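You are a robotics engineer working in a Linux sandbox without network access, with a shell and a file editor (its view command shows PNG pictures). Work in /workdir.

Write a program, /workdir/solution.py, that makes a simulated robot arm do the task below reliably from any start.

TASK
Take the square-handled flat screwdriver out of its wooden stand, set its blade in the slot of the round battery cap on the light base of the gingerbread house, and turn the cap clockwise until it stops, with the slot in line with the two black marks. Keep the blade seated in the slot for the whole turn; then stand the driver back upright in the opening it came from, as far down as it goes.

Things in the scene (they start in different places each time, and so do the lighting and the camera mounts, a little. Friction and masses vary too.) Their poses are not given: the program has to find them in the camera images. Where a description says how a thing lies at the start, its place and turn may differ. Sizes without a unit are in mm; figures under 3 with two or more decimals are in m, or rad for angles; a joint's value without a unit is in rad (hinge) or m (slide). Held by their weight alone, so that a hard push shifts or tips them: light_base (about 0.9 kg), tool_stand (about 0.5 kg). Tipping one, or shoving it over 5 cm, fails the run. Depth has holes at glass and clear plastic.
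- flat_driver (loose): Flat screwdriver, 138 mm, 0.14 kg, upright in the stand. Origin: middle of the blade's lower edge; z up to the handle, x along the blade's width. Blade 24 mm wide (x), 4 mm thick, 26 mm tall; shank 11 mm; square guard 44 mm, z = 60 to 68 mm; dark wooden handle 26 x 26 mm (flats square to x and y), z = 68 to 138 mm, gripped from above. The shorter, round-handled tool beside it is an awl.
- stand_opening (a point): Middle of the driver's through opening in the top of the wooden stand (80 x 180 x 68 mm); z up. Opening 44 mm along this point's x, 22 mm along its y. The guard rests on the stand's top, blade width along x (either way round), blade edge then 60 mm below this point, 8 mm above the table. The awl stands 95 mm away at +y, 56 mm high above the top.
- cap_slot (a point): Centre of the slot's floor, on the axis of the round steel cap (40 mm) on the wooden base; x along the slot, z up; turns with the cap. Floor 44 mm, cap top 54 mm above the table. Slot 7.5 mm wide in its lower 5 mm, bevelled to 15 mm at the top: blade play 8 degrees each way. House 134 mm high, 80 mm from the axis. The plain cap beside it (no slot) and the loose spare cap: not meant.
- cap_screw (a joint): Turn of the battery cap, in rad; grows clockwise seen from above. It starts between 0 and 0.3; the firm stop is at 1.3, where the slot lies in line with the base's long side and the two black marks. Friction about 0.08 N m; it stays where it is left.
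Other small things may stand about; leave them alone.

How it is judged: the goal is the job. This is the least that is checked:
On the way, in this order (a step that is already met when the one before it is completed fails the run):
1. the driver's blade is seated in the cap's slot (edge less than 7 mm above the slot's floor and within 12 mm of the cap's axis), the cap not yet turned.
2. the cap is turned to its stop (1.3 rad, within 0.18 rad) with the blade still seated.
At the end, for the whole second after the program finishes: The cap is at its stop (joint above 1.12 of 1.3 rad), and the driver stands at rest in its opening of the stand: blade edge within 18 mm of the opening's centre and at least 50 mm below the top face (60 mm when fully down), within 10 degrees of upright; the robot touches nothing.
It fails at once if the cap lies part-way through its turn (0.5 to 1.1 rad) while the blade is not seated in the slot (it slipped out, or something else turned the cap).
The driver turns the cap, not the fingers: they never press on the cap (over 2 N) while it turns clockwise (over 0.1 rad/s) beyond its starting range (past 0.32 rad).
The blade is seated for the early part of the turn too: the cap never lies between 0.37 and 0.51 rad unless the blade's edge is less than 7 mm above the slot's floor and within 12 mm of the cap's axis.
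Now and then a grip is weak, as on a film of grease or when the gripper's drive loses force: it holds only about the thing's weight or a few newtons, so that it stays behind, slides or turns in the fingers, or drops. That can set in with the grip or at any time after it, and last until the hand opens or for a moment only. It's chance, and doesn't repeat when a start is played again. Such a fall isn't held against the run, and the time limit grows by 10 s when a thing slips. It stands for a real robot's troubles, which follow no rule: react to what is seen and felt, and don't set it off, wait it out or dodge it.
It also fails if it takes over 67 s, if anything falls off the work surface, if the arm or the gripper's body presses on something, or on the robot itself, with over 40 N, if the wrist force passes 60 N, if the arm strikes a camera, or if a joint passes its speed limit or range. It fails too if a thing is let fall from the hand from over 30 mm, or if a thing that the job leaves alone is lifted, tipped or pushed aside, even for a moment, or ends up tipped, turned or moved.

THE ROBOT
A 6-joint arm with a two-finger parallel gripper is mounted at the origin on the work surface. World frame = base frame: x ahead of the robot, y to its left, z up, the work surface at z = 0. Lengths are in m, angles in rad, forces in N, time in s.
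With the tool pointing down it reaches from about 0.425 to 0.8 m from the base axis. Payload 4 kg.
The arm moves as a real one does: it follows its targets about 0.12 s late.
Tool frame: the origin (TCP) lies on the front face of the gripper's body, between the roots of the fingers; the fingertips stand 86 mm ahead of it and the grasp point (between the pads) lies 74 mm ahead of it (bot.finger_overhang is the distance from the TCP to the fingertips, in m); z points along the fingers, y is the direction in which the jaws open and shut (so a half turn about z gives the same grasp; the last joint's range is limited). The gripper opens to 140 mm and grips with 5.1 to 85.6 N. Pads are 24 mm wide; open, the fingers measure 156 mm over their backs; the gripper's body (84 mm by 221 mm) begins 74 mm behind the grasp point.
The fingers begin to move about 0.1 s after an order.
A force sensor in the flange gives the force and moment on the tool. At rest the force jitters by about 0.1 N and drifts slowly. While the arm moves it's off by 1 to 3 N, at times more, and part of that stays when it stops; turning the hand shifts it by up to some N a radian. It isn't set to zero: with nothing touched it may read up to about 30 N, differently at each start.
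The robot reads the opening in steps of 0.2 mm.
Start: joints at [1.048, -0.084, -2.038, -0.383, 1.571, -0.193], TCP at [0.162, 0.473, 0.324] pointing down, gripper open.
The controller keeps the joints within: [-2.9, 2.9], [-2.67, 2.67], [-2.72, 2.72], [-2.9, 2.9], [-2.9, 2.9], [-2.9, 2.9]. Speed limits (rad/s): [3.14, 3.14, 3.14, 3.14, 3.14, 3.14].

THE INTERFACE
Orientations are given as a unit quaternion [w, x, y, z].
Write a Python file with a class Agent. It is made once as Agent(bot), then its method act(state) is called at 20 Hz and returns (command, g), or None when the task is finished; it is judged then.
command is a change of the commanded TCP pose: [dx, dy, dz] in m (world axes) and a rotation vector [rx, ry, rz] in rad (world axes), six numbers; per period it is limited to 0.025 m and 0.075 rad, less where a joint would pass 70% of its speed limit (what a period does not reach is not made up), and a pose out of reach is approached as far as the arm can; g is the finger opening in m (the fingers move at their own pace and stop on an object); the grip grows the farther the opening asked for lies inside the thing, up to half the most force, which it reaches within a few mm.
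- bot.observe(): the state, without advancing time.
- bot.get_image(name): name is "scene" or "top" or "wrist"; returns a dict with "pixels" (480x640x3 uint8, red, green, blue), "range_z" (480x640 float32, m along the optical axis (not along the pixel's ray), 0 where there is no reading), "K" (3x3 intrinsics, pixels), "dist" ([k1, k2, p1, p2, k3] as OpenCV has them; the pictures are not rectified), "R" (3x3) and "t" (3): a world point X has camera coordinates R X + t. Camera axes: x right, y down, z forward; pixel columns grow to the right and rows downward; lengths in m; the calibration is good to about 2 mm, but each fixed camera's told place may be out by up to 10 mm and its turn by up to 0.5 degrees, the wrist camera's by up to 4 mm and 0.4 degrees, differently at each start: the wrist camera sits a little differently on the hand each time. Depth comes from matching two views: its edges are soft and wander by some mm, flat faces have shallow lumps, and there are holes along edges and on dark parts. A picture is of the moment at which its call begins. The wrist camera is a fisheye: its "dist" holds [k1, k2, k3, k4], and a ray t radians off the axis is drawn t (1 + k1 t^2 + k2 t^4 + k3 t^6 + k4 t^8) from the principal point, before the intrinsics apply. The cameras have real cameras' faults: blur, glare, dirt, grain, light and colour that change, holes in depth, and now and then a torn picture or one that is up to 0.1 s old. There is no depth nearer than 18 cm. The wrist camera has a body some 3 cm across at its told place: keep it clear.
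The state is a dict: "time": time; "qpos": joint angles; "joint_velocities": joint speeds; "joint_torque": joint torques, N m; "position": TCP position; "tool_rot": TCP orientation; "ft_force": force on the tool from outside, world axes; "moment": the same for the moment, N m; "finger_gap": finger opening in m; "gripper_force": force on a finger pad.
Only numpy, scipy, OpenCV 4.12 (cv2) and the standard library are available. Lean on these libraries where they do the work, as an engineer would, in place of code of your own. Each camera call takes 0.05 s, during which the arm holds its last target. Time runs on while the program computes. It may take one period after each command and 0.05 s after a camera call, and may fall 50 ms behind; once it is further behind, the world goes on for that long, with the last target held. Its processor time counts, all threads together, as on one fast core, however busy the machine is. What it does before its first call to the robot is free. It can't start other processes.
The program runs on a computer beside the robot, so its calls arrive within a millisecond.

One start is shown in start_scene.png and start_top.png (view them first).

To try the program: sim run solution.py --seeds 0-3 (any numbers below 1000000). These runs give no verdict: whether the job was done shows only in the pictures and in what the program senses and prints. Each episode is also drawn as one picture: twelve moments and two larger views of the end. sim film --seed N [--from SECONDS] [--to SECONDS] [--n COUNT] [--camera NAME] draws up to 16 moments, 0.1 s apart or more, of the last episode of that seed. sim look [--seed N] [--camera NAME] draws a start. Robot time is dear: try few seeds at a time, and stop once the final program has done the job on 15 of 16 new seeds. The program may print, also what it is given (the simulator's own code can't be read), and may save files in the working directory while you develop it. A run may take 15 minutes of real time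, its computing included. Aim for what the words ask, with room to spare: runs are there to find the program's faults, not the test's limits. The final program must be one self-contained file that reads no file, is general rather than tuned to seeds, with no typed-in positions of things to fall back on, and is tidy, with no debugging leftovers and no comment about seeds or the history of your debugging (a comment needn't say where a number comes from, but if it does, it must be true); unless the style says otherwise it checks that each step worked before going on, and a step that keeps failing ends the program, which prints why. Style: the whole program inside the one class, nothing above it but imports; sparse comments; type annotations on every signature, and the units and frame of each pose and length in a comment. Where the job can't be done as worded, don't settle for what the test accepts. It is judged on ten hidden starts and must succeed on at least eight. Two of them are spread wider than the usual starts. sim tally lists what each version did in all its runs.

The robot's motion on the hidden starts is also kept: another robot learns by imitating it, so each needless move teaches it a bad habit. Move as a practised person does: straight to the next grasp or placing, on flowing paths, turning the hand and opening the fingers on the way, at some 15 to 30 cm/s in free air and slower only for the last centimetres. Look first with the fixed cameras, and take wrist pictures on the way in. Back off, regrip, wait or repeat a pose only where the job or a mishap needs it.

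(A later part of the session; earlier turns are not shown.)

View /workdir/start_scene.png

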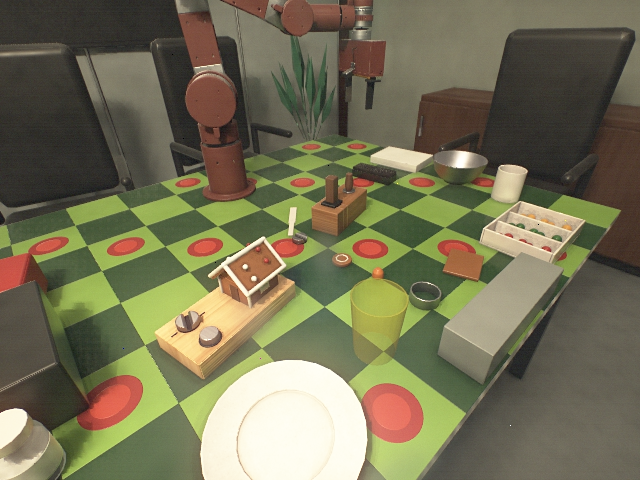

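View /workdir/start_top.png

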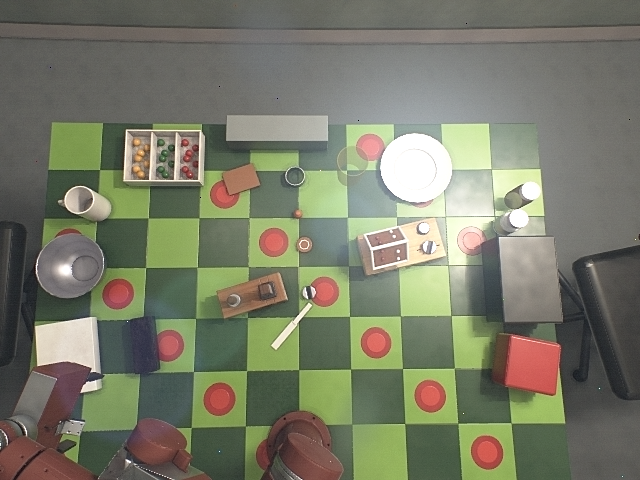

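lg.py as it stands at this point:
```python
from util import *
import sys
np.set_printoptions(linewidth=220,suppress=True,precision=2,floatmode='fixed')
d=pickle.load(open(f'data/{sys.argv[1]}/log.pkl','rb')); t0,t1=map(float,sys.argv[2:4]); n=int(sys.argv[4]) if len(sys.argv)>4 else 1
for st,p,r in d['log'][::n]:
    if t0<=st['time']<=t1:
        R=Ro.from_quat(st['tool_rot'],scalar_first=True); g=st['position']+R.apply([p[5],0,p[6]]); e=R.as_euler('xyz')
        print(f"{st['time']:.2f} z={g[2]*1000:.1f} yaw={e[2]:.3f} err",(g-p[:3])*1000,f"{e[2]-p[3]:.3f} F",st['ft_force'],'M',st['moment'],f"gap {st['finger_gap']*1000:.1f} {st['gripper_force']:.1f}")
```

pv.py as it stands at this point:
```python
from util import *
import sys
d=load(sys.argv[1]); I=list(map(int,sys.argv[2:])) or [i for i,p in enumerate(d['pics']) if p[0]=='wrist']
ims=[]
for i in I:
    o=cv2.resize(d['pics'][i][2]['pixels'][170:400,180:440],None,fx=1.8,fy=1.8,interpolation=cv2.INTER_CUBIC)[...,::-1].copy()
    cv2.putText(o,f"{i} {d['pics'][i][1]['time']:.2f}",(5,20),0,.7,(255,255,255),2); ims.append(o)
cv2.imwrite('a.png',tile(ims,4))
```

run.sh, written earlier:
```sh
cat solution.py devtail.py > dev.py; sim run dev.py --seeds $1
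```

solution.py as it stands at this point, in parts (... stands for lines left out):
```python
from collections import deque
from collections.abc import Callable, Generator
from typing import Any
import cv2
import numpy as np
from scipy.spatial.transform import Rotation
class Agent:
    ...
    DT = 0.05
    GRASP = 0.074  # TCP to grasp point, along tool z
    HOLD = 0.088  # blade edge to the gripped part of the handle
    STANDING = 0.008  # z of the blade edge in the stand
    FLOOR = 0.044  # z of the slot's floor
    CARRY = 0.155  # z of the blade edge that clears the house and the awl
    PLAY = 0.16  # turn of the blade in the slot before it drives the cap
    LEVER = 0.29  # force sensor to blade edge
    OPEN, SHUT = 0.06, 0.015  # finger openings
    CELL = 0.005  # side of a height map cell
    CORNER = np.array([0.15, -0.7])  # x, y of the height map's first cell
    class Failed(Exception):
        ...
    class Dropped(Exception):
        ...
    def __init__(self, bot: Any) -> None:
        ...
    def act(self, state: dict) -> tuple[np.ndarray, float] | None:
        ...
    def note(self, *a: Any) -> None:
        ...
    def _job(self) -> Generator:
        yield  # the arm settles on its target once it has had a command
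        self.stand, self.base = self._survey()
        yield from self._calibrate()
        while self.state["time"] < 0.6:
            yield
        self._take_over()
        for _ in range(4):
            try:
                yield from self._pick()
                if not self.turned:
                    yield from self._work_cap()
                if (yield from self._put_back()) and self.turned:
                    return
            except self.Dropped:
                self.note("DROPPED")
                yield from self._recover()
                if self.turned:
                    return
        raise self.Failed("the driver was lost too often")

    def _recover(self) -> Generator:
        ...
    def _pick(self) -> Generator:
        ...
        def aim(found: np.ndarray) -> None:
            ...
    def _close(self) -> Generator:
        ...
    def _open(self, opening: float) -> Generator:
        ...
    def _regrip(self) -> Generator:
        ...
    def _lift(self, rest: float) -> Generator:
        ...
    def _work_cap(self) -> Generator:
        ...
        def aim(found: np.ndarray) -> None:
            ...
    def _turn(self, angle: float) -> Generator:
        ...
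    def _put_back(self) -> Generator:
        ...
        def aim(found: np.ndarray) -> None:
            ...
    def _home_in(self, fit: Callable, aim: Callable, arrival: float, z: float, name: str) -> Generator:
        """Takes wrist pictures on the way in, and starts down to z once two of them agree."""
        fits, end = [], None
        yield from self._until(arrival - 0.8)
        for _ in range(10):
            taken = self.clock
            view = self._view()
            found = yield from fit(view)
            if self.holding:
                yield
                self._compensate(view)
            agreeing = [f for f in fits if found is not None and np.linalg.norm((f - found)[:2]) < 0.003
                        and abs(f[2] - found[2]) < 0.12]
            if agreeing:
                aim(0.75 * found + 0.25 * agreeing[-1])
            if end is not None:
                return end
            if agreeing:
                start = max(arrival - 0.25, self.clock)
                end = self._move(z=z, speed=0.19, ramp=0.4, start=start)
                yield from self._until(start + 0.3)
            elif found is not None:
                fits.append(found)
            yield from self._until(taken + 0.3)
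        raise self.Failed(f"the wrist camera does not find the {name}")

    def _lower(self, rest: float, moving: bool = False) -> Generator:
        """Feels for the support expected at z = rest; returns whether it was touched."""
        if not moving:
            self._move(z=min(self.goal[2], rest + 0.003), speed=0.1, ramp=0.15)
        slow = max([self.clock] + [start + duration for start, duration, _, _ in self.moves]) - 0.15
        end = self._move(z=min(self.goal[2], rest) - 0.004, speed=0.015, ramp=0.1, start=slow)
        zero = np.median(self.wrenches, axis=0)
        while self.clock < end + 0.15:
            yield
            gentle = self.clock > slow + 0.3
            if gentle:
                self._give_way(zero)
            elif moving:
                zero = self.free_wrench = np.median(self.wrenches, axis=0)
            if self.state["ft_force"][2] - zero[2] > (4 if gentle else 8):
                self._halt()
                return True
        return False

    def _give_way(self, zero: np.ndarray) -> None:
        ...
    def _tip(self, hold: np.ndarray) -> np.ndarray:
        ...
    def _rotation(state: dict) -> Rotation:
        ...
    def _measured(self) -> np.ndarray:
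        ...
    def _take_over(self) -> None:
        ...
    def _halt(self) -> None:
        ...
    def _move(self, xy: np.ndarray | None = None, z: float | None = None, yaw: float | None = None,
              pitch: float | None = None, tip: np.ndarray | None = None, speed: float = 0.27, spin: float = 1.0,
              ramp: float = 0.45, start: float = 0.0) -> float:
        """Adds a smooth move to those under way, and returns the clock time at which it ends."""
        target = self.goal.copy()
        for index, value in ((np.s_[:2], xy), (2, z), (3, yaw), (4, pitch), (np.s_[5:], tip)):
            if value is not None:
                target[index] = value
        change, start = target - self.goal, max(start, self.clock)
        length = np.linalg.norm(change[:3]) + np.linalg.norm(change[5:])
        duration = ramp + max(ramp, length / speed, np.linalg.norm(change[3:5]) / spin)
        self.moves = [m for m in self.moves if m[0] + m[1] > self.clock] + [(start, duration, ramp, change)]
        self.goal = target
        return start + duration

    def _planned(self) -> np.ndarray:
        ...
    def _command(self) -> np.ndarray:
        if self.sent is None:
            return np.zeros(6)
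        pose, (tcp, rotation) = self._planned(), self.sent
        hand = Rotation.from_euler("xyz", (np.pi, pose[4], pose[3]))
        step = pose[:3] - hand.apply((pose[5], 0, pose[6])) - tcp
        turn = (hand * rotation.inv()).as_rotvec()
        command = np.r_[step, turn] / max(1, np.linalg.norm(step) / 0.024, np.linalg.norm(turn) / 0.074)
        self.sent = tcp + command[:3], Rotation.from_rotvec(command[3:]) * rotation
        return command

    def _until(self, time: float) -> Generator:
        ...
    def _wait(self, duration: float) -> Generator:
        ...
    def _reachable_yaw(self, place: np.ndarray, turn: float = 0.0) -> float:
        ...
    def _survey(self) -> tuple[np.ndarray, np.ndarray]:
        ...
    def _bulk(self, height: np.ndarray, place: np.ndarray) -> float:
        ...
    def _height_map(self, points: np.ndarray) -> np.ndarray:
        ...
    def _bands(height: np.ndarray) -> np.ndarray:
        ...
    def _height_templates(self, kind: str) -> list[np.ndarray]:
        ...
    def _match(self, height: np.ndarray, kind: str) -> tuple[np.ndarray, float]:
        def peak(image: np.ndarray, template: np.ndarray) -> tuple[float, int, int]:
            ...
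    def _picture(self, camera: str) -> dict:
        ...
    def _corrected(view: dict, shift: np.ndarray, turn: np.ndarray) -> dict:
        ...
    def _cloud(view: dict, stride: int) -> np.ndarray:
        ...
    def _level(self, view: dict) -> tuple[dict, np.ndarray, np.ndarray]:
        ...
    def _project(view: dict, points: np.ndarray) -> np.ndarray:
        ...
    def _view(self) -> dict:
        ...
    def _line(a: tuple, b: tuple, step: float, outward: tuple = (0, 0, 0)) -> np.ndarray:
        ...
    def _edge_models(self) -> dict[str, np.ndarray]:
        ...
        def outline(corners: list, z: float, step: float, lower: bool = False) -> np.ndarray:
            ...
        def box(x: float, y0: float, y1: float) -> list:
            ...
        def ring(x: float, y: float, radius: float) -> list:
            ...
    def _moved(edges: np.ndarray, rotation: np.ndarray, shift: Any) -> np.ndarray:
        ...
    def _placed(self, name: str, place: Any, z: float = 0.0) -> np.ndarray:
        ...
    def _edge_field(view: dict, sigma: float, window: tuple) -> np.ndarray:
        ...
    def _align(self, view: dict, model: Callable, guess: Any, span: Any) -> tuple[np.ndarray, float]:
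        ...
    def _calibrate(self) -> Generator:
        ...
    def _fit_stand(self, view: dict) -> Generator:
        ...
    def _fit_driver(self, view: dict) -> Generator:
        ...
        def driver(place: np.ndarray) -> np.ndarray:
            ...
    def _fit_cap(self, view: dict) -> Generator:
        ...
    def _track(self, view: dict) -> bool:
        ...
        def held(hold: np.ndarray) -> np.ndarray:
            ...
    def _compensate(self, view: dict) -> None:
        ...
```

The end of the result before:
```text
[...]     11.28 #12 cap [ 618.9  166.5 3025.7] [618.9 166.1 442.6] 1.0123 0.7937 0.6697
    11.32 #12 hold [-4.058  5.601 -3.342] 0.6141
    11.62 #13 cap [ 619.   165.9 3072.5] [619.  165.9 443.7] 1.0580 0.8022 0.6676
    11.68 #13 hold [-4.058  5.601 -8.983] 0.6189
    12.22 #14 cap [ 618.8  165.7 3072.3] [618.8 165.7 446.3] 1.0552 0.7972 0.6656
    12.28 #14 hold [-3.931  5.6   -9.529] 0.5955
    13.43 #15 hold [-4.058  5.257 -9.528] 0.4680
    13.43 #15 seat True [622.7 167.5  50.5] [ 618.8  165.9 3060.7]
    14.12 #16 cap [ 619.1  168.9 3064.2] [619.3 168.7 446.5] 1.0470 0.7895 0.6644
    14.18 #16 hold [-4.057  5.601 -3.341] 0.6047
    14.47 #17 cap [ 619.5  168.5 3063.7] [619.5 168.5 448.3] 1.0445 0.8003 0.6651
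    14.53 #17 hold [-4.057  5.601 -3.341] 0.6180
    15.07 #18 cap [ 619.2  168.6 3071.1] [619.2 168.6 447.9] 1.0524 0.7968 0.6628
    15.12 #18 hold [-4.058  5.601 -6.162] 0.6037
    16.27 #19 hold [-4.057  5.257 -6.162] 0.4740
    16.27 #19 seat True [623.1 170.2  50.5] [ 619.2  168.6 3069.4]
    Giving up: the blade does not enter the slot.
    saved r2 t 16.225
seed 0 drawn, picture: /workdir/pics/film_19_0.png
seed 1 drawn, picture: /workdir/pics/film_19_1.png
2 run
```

```bash
cd /workdir; python3 lg.py r2 0 0.9;python3 lg.py r2 5.2 6.1 2; python3 lg.py r2 9.0 10.8; python3 pv.py r2 5 6 7 8 9 10 11 15
```

View /workdir/a.png

```text
0.00 z=318.6 yaw=1.241 err [160.13 469.99 318.61] 1.241 F [ 1.14 -7.54 -3.38] M [-0.08  0.03 -0.08] gap 140.4 0.0
0.05 z=318.6 yaw=1.241 err [160.17 469.96 318.60] 1.241 F [ 1.21 -7.65 -3.32] M [-0.09  0.02 -0.08] gap 140.4 0.0
0.28 z=318.7 yaw=1.241 err [160.14 469.96 318.66] 1.241 F [ 1.08 -7.65 -3.73] M [-0.09  0.02 -0.09] gap 140.0 0.0
0.38 z=318.7 yaw=1.241 err [160.13 469.96 318.65] 1.241 F [ 0.98 -7.57 -3.56] M [-0.09  0.03 -0.09] gap 140.0 0.0
0.42 z=318.7 yaw=1.241 err [160.16 469.97 318.67] 1.241 F [ 1.11 -7.43 -3.57] M [-0.09  0.03 -0.10] gap 140.0 0.0
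0.47 z=318.6 yaw=1.241 err [160.16 469.96 318.65] 1.241 F [ 1.14 -7.51 -3.52] M [-0.09  0.03 -0.09] gap 140.0 0.0
0.53 z=318.7 yaw=1.241 err [160.14 469.96 318.65] 1.241 F [ 1.26 -7.47 -3.43] M [-0.09  0.02 -0.09] gap 140.0 0.0
0.57 z=318.7 yaw=1.241 err [160.15 469.96 318.65] 1.241 F [ 1.21 -7.57 -3.25] M [-0.09  0.02 -0.09] gap 140.0 0.0
0.62 z=156.7 yaw=1.241 err [-0.06  0.12  0.00] 0.000 F [ 1.32 -7.37 -3.62] M [-0.10  0.03 -0.09] gap 140.0 0.0
0.68 z=156.7 yaw=1.241 err [-0.44  0.96  0.01] 0.002 F [ 0.95 -7.50 -3.54] M [-0.09  0.02 -0.09] gap 140.0 0.0
0.72 z=156.7 yaw=1.241 err [-1.37  3.14  0.12] 0.005 F [ 1.12 -7.55 -4.12] M [-0.09  0.01 -0.09] gap 140.0 0.0
0.78 z=156.9 yaw=1.240 err [-2.97  7.12  0.44] 0.011 F [ 0.88 -7.28 -4.61] M [-0.09  0.04 -0.09] gap 140.0 0.0
0.82 z=158.0 yaw=1.240 err [-5.14 13.52  1.78] 0.020 F [ 0.35 -6.74 -4.27] M [-0.04  0.07 -0.08] gap 140.0 0.0
0.88 z=159.6 yaw=1.236 err [-7.30 21.17  3.76] 0.030 F [ 0.19 -6.29 -3.08] M [ 0.01  0.08 -0.08] gap 140.0 0.0
5.28 z=14.2 yaw=-0.124 err [2.32 3.79 6.21] 0.000 F [-6.61 -7.01 -4.47] M [-0.04  0.10 -0.15] gap 60.0 0.0
5.38 z=14.0 yaw=-0.124 err [3.60 2.54 5.98] -0.000 F [-7.10 -7.31 -3.77] M [-0.05  0.10 -0.16] gap 60.0 0.0
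5.47 z=14.4 yaw=-0.124 err [4.11 2.26 6.43] 0.000 F [-7.10 -7.04 -3.20] M [-0.05  0.10 -0.15] gap 55.2 0.0
5.58 z=14.4 yaw=-0.124 err [4.03 2.20 6.38] -0.000 F [-6.97 -7.19 -3.26] M [-0.04  0.10 -0.15] gap 35.9 0.0
5.67 z=14.6 yaw=-0.124 err [4.15 2.06 6.26] 0.000 F [-7.39 -6.92 -2.75] M [-0.04  0.21 -0.16] gap 25.8 42.8
5.78 z=14.6 yaw=-0.124 err [4.18 2.01 1.32] -0.000 F [-7.59 -6.82 -2.05] M [ 0.01  0.16 -0.16] gap 25.8 42.8
5.88 z=14.6 yaw=-0.124 err [ 3.11  2.76 -5.61] -0.000 F [-7.20 -7.61 -5.33] M [-0.09  0.11 -0.16] gap 25.8 42.8
5.97 z=19.1 yaw=-0.124 err [ 2.12  3.58 -8.12] -0.000 F [-8.44 -7.30 -6.55] M [-0.04  0.14 -0.15] gap 25.8 42.8
6.08 z=28.6 yaw=-0.123 err [ 3.98  2.35 -5.93] 0.000 F [-6.15 -7.80 -3.97] M [-0.04  0.08 -0.15] gap 25.8 42.8
9.03 z=159.9 yaw=0.051 err [ 2.55 -0.82 17.24] 0.036 F [-5.72 -7.65 -4.73] M [ 0.06  0.06 -0.15] gap 25.8 42.8
9.07 z=158.1 yaw=0.041 err [ 3.20  1.98 22.77] 0.030 F [-6.32 -7.32 -4.16] M [ 0.06  0.10 -0.16] gap 25.8 42.8
9.12 z=155.2 yaw=0.030 err [ 4.12  2.92 28.46] 0.020 F [-6.47 -6.78 -3.38] M [ 0.04  0.09 -0.16] gap 25.8 42.8
9.18 z=150.8 yaw=0.021 err [ 5.09  2.50 33.45] 0.010 F [-5.59 -7.46 -3.08] M [-0.05  0.07 -0.14] gap 25.8 42.8
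9.28 z=136.0 yaw=0.012 err [ 3.43  2.14 28.12] 0.002 F [-6.33 -6.89 -6.27] M [-0.03  0.12 -0.15] gap 25.8 42.8
9.32 z=130.0 yaw=0.011 err [ 2.61  2.12 31.57] 0.001 F [-7.52 -7.64 -5.67] M [-0.06  0.22 -0.14] gap 25.8 42.8
9.38 z=125.4 yaw=0.010 err [ 4.70  2.38 36.49] 0.005 F [-6.73 -8.63 -2.81] M [-0.05  0.07 -0.16] gap 25.8 42.8
9.43 z=118.2 yaw=0.010 err [ 5.93  2.56 38.46] 0.014 F [-5.88 -7.12 -2.72] M [-0.05  0.03 -0.16] gap 25.8 42.8
9.47 z=108.2 yaw=0.008 err [ 5.30  2.64 36.60] 0.026 F [-6.60 -7.75 -4.65] M [-0.05  0.08 -0.14] gap 25.8 42.8
9.53 z=97.5 yaw=0.003 err [ 4.22  2.69 32.60] 0.035 F [-7.15 -7.47 -5.72] M [-0.05  0.11 -0.14] gap 25.8 42.8
9.57 z=87.7 yaw=-0.006 err [ 3.61  2.66 27.70] 0.036 F [-6.13 -6.13 -4.10] M [-0.04  0.10 -0.13] gap 25.8 42.8
9.62 z=79.1 yaw=-0.017 err [ 3.27  2.51 22.19] 0.030 F [-6.54 -8.34 -4.56] M [-0.05  0.08 -0.15] gap 25.8 42.8
9.68 z=71.9 yaw=-0.029 err [ 2.93  2.23 16.77] 0.019 F [-5.66 -7.65 -6.08] M [-0.06  0.09 -0.15] gap 25.8 42.8
9.72 z=66.2 yaw=-0.038 err [ 2.55  2.06 12.25] 0.010 F [-6.08 -8.09 -6.10] M [-0.06  0.10 -0.17] gap 25.8 42.8
9.78 z=62.5 yaw=-0.043 err [2.49 1.98 9.28] 0.005 F [-7.06 -7.83 -5.32] M [-0.06  0.11 -0.16] gap 25.8 42.8
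9.82 z=60.7 yaw=-0.046 err [3.01 2.07 8.28] 0.002 F [-6.56 -7.40 -5.17] M [-0.05  0.10 -0.15] gap 25.8 42.8
9.88 z=60.2 yaw=-0.047 err [3.83 2.23 8.53] 0.001 F [-6.64 -7.47 -4.69] M [-0.04  0.09 -0.16] gap 25.8 42.8
9.93 z=60.1 yaw=-0.048 err [4.57 2.30 9.16] 0.000 F [-6.90 -7.41 -4.68] M [-0.04  0.09 -0.17] gap 25.8 42.8
9.97 z=59.6 yaw=-0.048 err [4.87 2.32 9.47] -0.000 F [-6.84 -7.44 -4.81] M [-0.05  0.09 -0.16] gap 25.8 42.8
10.03 z=58.9 yaw=-0.048 err [4.84 2.34 9.46] -0.000 F [-6.64 -7.57 -4.72] M [-0.05  0.10 -0.15] gap 25.8 42.8
10.07 z=57.9 yaw=-0.048 err [4.62 2.34 9.20] -0.000 F [-6.25 -7.54 -4.61] M [-0.04  0.10 -0.16] gap 25.8 42.8
10.12 z=56.9 yaw=-0.048 err [4.45 2.16 8.93] -0.000 F [-6.44 -7.79 -3.95] M [-0.18  0.12 -0.15] gap 25.8 42.8
10.18 z=56.1 yaw=-0.048 err [4.57 1.77 8.94] -0.001 F [-6.50 -8.22 -3.37] M [-0.35  0.13 -0.17] gap 25.8 42.8
10.22 z=55.5 yaw=-0.049 err [4.80 1.50 9.08] -0.001 F [-6.38 -9.15 -2.88] M [-0.54  0.16 -0.18] gap 25.8 42.8
10.28 z=54.7 yaw=-0.049 err [4.76 1.39 9.00] -0.001 F [-6.16 -9.96 -3.88] M [-0.67  0.09 -0.17] gap 25.8 42.8
10.32 z=53.4 yaw=-0.049 err [4.35 1.40 8.51] -0.001 F [-6.04 -9.88 -4.14] M [-0.67  0.10 -0.18] gap 25.8 42.8
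10.38 z=52.4 yaw=-0.049 err [4.06 1.46 8.19] -0.001 F [-6.30 -9.48 -4.38] M [-0.70  0.12 -0.18] gap 25.8 42.8
10.43 z=51.6 yaw=-0.049 err [4.03 1.57 8.14] -0.001 F [-6.60 -9.68 -3.99] M [-0.77  0.15 -0.18] gap 25.8 42.8
10.47 z=50.9 yaw=-0.049 err [4.13 1.68 8.22] -0.001 F [ -6.24 -10.01  -4.16] M [-0.80  0.14 -0.18] gap 25.8 42.8
10.53 z=50.5 yaw=-0.049 err [ 0.00  0.00 -0.23] 0.000 F [ -7.84 -10.37   0.04] M [-0.90  0.55 -0.17] gap 25.8 42.8
10.62 z=50.4 yaw=-0.048 err [ 0.87  0.44 -1.77] 0.000 F [-8.36 -9.91  2.53] M [-0.84  0.75 -0.17] gap 25.8 42.8
10.68 z=50.5 yaw=-0.048 err [ 0.65  0.49 -5.40] 0.001 F [ -7.48 -10.32  -3.69] M [-0.85  0.22 -0.17] gap 25.8 42.8
10.72 z=51.3 yaw=-0.049 err [  0.48   0.93 -10.89] -0.000 F [-6.68 -9.72 -7.20] M [-0.68  0.13 -0.17] gap 25.8 42.8
10.78 z=54.2 yaw=-0.049 err [  1.28   1.66 -16.49] -0.000 F [-6.92 -8.58 -6.44] M [-0.62  0.10 -0.17] gap 25.8 42.8
```

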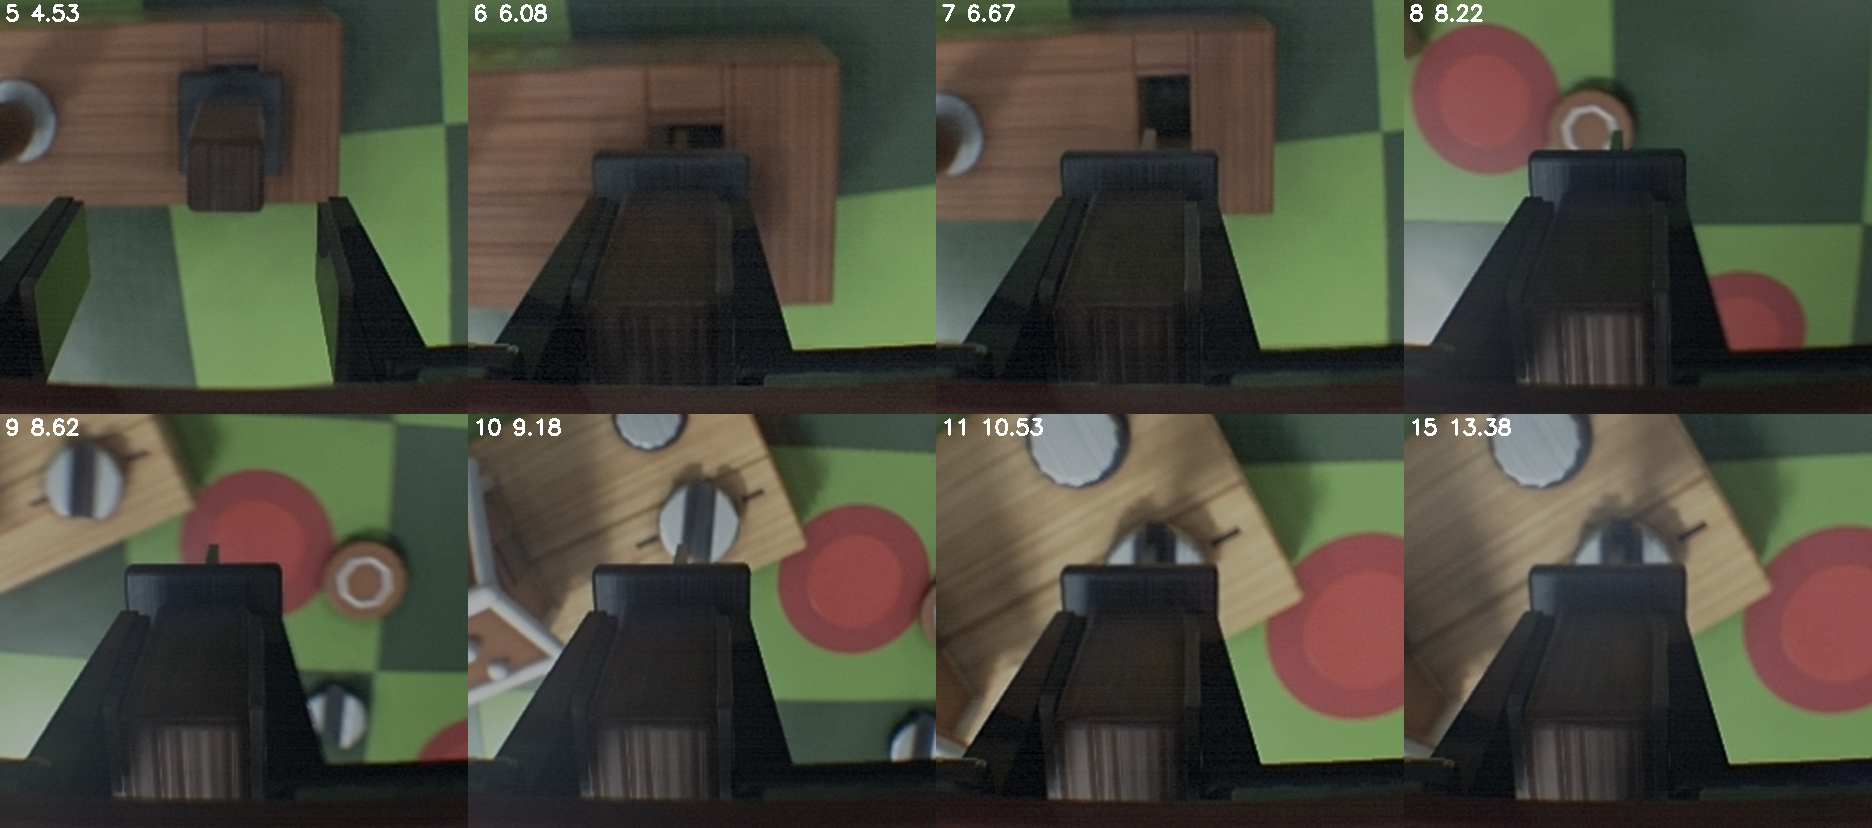

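```bash
cd /workdir; cat > t.py <<'E'
import numpy as np
class Agent:
    def __init__(s,bot): s.k=0
    def act(s,st):
        s.k+=1
        if s.k%2: print(round(st['time'],2),(st['position']*1000).round(2),st['qpos'].round(4))
        if s.k>56: return None
        c=np.zeros(6)
        if s.k<12: c[2]=1e-6
        elif s.k==14: c[1]=-1e-4
        elif s.k==26: c[1]=-1e-3
        elif 38<=s.k<44: c[1]=-2e-3
        return c,.14
E
sim run t.py --seeds 1-1
```

```text
seed 1: ran (4.1 s)
  peaks (forces smoothed over 0.04 s; joint_speed as a share of its limit): {'wrist_N': 0.55, 'joint_speed': 0.04}
  printed:
    0.0 [160.13 469.99 318.61] [ 1.0485 -0.0837 -2.0472 -0.3787  1.5708 -0.1925]
    0.1 [160.13 469.96 318.56] [ 1.0485 -0.0837 -2.0473 -0.3786  1.5708 -0.1925]
    0.2 [160.15 469.97 318.66] [ 1.0485 -0.0839 -2.0472 -0.3786  1.5708 -0.1925]
    0.3 [160.15 469.97 318.66] [ 1.0485 -0.0838 -2.0472 -0.3786  1.5708 -0.1925]
    0.4 [160.14 469.96 318.67] [ 1.0485 -0.0839 -2.0472 -0.3786  1.5708 -0.1925]
    0.5 [160.14 469.96 318.65] [ 1.0485 -0.0839 -2.0473 -0.3786  1.5708 -0.1925]
    0.6 [160.14 469.96 318.65] [ 1.0485 -0.0839 -2.0473 -0.3786  1.5708 -0.1925]
    0.7 [160.14 469.96 318.66] [ 1.0485 -0.0839 -2.0473 -0.3786  1.5708 -0.1925]
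    0.8 [160.14 469.96 318.75] [ 1.0485 -0.0841 -2.0472 -0.3786  1.5708 -0.1925]
    0.9 [160.26 470.2  319.19] [ 1.0485 -0.084  -2.0464 -0.3787  1.5708 -0.1925]
    1.0 [160.96 471.41 321.55] [ 1.0485 -0.0842 -2.0429 -0.3808  1.5708 -0.1925]
    1.1 [161.35 472.05 322.77] [ 1.0485 -0.0842 -2.0409 -0.3817  1.5708 -0.1925]
    1.2 [161.56 472.39 323.42] [ 1.0485 -0.0842 -2.0398 -0.3822  1.5708 -0.1925]
    1.3 [161.67 472.63 323.86] [ 1.0485 -0.0842 -2.0392 -0.3826  1.5708 -0.1925]
    1.4 [161.8  472.42 324.63] [ 1.0481 -0.0862 -2.0396 -0.3826  1.5708 -0.1931]
    1.5 [161.88 472.27 325.09] [ 1.0478 -0.0874 -2.04   -0.3828  1.5708 -0.1934]
    1.6 [161.85 472.06 324.71] [ 1.0476 -0.0874 -2.0407 -0.3828  1.5708 -0.1935]
    1.7 [161.89 472.03 324.68] [ 1.0475 -0.0875 -2.0408 -0.3828  1.5708 -0.1936]
    1.8 [161.89 471.99 324.62] [ 1.0475 -0.0875 -2.0409 -0.3828  1.5708 -0.1936]
    1.9 [161.9  471.96 324.59] [ 1.0474 -0.0875 -2.041  -0.3828  1.5708 -0.1936]
    2.0 [162.01 470.18 324.32] [ 1.0454 -0.0926 -2.0463 -0.3828  1.5708 -0.1957]
    2.1 [162.02 466.61 324.75] [ 1.0417 -0.1049 -2.0569 -0.3824  1.5708 -0.1994]
    2.2 [161.98 462.56 324.84] [ 1.0375 -0.1181 -2.0681 -0.3804  1.5708 -0.2035]
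    2.3 [161.92 460.34 324.94] [ 1.0353 -0.1255 -2.0742 -0.3791  1.5708 -0.2056]
    2.4 [162.   460.07 324.83] [ 1.0348 -0.126  -2.0749 -0.3789  1.5708 -0.206 ]
    2.5 [161.98 460.01 324.74] [ 1.0348 -0.126  -2.0749 -0.3787  1.5708 -0.2061]
    2.6 [161.96 460.   324.7 ] [ 1.0348 -0.126  -2.075  -0.3786  1.5708 -0.2062]
    2.7 [161.98 460.   324.73] [ 1.0348 -0.1261 -2.0749 -0.3786  1.5708 -0.2062]
    2.8 [161.97 459.98 324.7 ] [ 1.0348 -0.1261 -2.075  -0.3786  1.5708 -0.2061]
seed 1 drawn, picture: /workdir/pics/film_20_1.png
1 run
```

```bash
cd /workdir; python3 - <<'E'
s=open('solution.py').read()
def rep(a,b,n=1):
    global s
    assert s.count(a)>=1,a
    s=s.replace(a,b)
rep('''        yield  # the arm settles on its target once it has had a command
''','''        yield
''')
rep('''self.state["time"] < 0.6:''','''self.state["time"] < 0.7:''')
rep('''            return np.zeros(6)
        pose,''','''            # The parked arm hangs some mm below its target until it gets a command that is not zero.
            return np.array([0, 0, -1e-4 if self.clock < 3.5 * self.DT else 0, 0, 0, 0])
        pose,''')
i=s.index("        fits, end = [], None"); j=s.index("    def _lower")
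s=s[:i]+'''        fits, end = [], None
        yield from self._until(arrival - 0.7)
        for _ in range(10):
            taken = self.clock
            view = self._view()
            found = yield from fit(view)
            if self.holding:
                yield
                self._compensate(view)
            if found is not None:
                agreeing = [f for f in fits if np.linalg.norm((f - found)[:2]) < 0.003 and abs(f[2] - found[2]) < 0.1]
                fits.append(found)
                if agreeing:
                    aim(0.8 * found + 0.2 * agreeing[-1])
                    if end is not None:
                        return end
                    start = max(arrival - 0.3, self.clock)
                    end = self._move(z=z, speed=0.19, ramp=0.4, start=start)
                    yield from self._until(start + 0.3)
            yield from self._until(taken + 0.25)
        raise self.Failed(f"the wrist camera does not find the {name}")

'''+s[j:]
rep("ramp: float = 0.45","ramp: float = 0.6")
open('solution.py','w').write(s)
E
bash run.sh 0-1
```

```text
seed 0: ran (20.3 s, 0.05 s of it while the program computed)
  peaks (forces smoothed over 0.04 s; joint_speed as a share of its limit): {'wrist_N': 8.76, 'joint_speed': 0.25}
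  printed:
    0.10 #0 survey top stand [0.535 0.27  0.209] 0.6438
    0.15 #0 survey top base [ 0.585 -0.28  -0.454] 0.7534
    0.20 #1 mount [ 2.863 -1.967  2.267 -4.286  0.689  0.057] 0.7309
    0.30 #2 mount [ 2.859 -1.967  2.213 -4.283  1.102  0.051] 0.7286
    2.45 #3 driver [535.1 228.9 287.5] [533.2 227.6 226.1] 0.3829 0.3990
    2.80 #4 driver [536.4 229.9 256. ] [534.6 224.9 221. ] 0.4299 0.3423
    3.30 #5 driver [536.9 229.2 271.1] [534.  225.8 226.3] 0.4838 0.3769
    4.25 #5 grip 0.0258 42.7801
    4.70 #6 hold [ -1.7  -0.4 -14.7] 0.4206
    5.30 #7 hold [ -2.2   0.  -20.1] 0.5972
    7.30 #8 cap [ 520.1 -336.5 2179.7] [ 519.9 -336.9 -489.8] 1.0987 0.3286 0.3611
    7.35 #8 hold [-3.23   2.11   8.828] 0.5014
    7.65 #9 cap [ 520.8 -336.5 2380.6] [ 520.6 -336.7 -491.9] 1.3017 0.5184 0.4514
    7.70 #9 hold [-2.961  2.779 -6.054] 0.5581
    8.00 #10 cap [ 521.2 -335.9 2367.2] [ 521.2 -335.9 -495.5] 1.2920 0.7073 0.6049
    8.05 #10 hold [ -2.7   3.2 -17.7] 0.6198
    8.50 #11 cap [ 521.3 -335.6 2336.4] [ 521.3 -335.6 -494.8] 1.2604 0.7178 0.6191
    8.55 #11 hold [-3.9  4.2 20.5] 0.6345
    9.80 #12 hold [-3.873  3.836  8.828] 0.5709
    9.80 #12 seat True [ 521.8 -335.7   45. ] [ 521.3 -335.7 2342.6]
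    12.55 #12 stop True -0.0600 0.2368 0.1168 0.0258 [ 519.8 -336.    45.1]
    13.15 #13 hold [ -2.2   0.7 -20.1] 0.5615
    13.60 #14 hold [ -2.    0.7 -14.3] 0.5861
    13.65 #14 cap [ 519.5 -335.5 1033.4] [ 519.3 -335.5 -501.5] -0.0359 0.4300 0.5676
    15.55 #15 stand [535.2 224.6 236.5] 0.2343
    15.65 #15 hold [ -1.5  -1.  -17.1] 0.5098
    15.85 #16 stand [534.8 225.9 220.6] 0.3180
    15.95 #16 hold [ -2.   -0.4 -20.1] 0.5662
    16.15 #17 stand [534.6 225.9 227.7] 0.4296
    16.25 #17 hold [ -2.   -0.4 -20.1] 0.5963
    16.60 #18 stand [534.2 226.4 219.9] 0.4328
    16.70 #18 hold [ -2.4   0.4 -20.1] 0.5998
    17.80 #18 down True [536.2 226.9   9.1]
    19.00 #19 driver [536.2 226.5 227.6] [534.  226.4 219.9] 0.4918 0.3553
    saved r4 t 19.0
seed 1: ran (20.67 s, 0.07 s of it while the program computed)
  peaks (forces smoothed over 0.04 s; joint_speed as a share of its limit): {'wrist_N': 8.02, 'joint_speed': 0.34}
  printed:
    0.10 #0 survey top stand [ 0.53  -0.295  3.072] 0.6395
    0.17 #0 survey top base [0.605 0.245 0.489] 0.7307
    0.23 #1 mount [ 2.46   2.648  0.014 -0.164  1.17  -0.001] 0.8266
    0.33 #2 mount [ 2.46   2.522  0.012 -0.382  1.262  0.002] 0.8280
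    4.12 #3 driver [ 528.6 -341.8 -111.9] [ 531.  -344.4 -101.5] 0.3738 0.4154
    4.47 #4 driver [ 529.2 -342.6 -123.6] [ 531.3 -345.1  -98.1] 0.3503 0.4287
    4.97 #5 driver [ 529.8 -342.2 -123.1] [ 531.  -343.8  -97.9] 0.4324 0.4154
    5.92 #5 grip 0.0258 42.7974
    6.38 #6 hold [-1.258  0.059 -7.852] 0.3968
    6.97 #7 hold [ -1.5   0.  -14.2] 0.5357
    8.82 #8 cap [ 619.   164.1 3141.7] [618.5 164.1 453.6] 1.1173 0.6498 0.5276
    8.88 #8 hold [-1.795  0.     8.881] 0.5668
    9.12 #9 cap [ 617.9  164.6 3157.8] [617.9 164.6 446.5] 1.1405 0.6162 0.5596
    9.18 #9 hold [-1.534 -1.019  0.   ] 0.5290
    9.62 #10 cap [ 617.6  163.8 3069.4] [617.6 163.8 436.8] 1.0618 0.8010 0.6598
    9.68 #10 hold [-1.534 -1.019 -5.5  ] 0.6094
    10.93 #11 hold [-2.192  0.     0.   ] 0.5546
    10.93 #11 seat True [618.2 164.2  44.9] [ 617.7  164.  3087.1]
    13.38 #11 stop True -0.0476 0.1852 0.0895 0.0258 [617.7 162.6  45. ]
    13.97 #12 hold [ -1.2  -0.4 -28.7] 0.5685
    14.43 #13 hold [ -1.2  -0.4 -28.7] 0.6277
    14.47 #13 cap [ 617.2  162.9 1963.8] [616.8 162.9 434.2] -0.0412 0.6924 0.6194
    16.18 #14 stand [ 531.1 -345.5  -94.6] 0.4223
    16.27 #14 hold [-1.534 -0.352  5.5  ] 0.5551
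    16.48 #15 stand [ 531.1 -343.9 -106.6] 0.3924
    16.57 #15 hold [-2.341  0.731  6.087] 0.5165
    16.98 #16 stand [ 531.3 -344.  -101.8] 0.4631
    17.07 #16 hold [ -1.5  -0.4 -17. ] 0.5185
    18.18 #16 down True [ 532.8 -344.8    9. ]
    19.38 #17 driver [ 532.6 -344.9 -105.8] [ 530.6 -343.6 -105.8] 0.4639 0.4359
    saved r3 t 19.375
seed 0 drawn, picture: /workdir/pics/film_22_0.png
seed 1 drawn, picture: /workdir/pics/film_22_1.png
2 run
```

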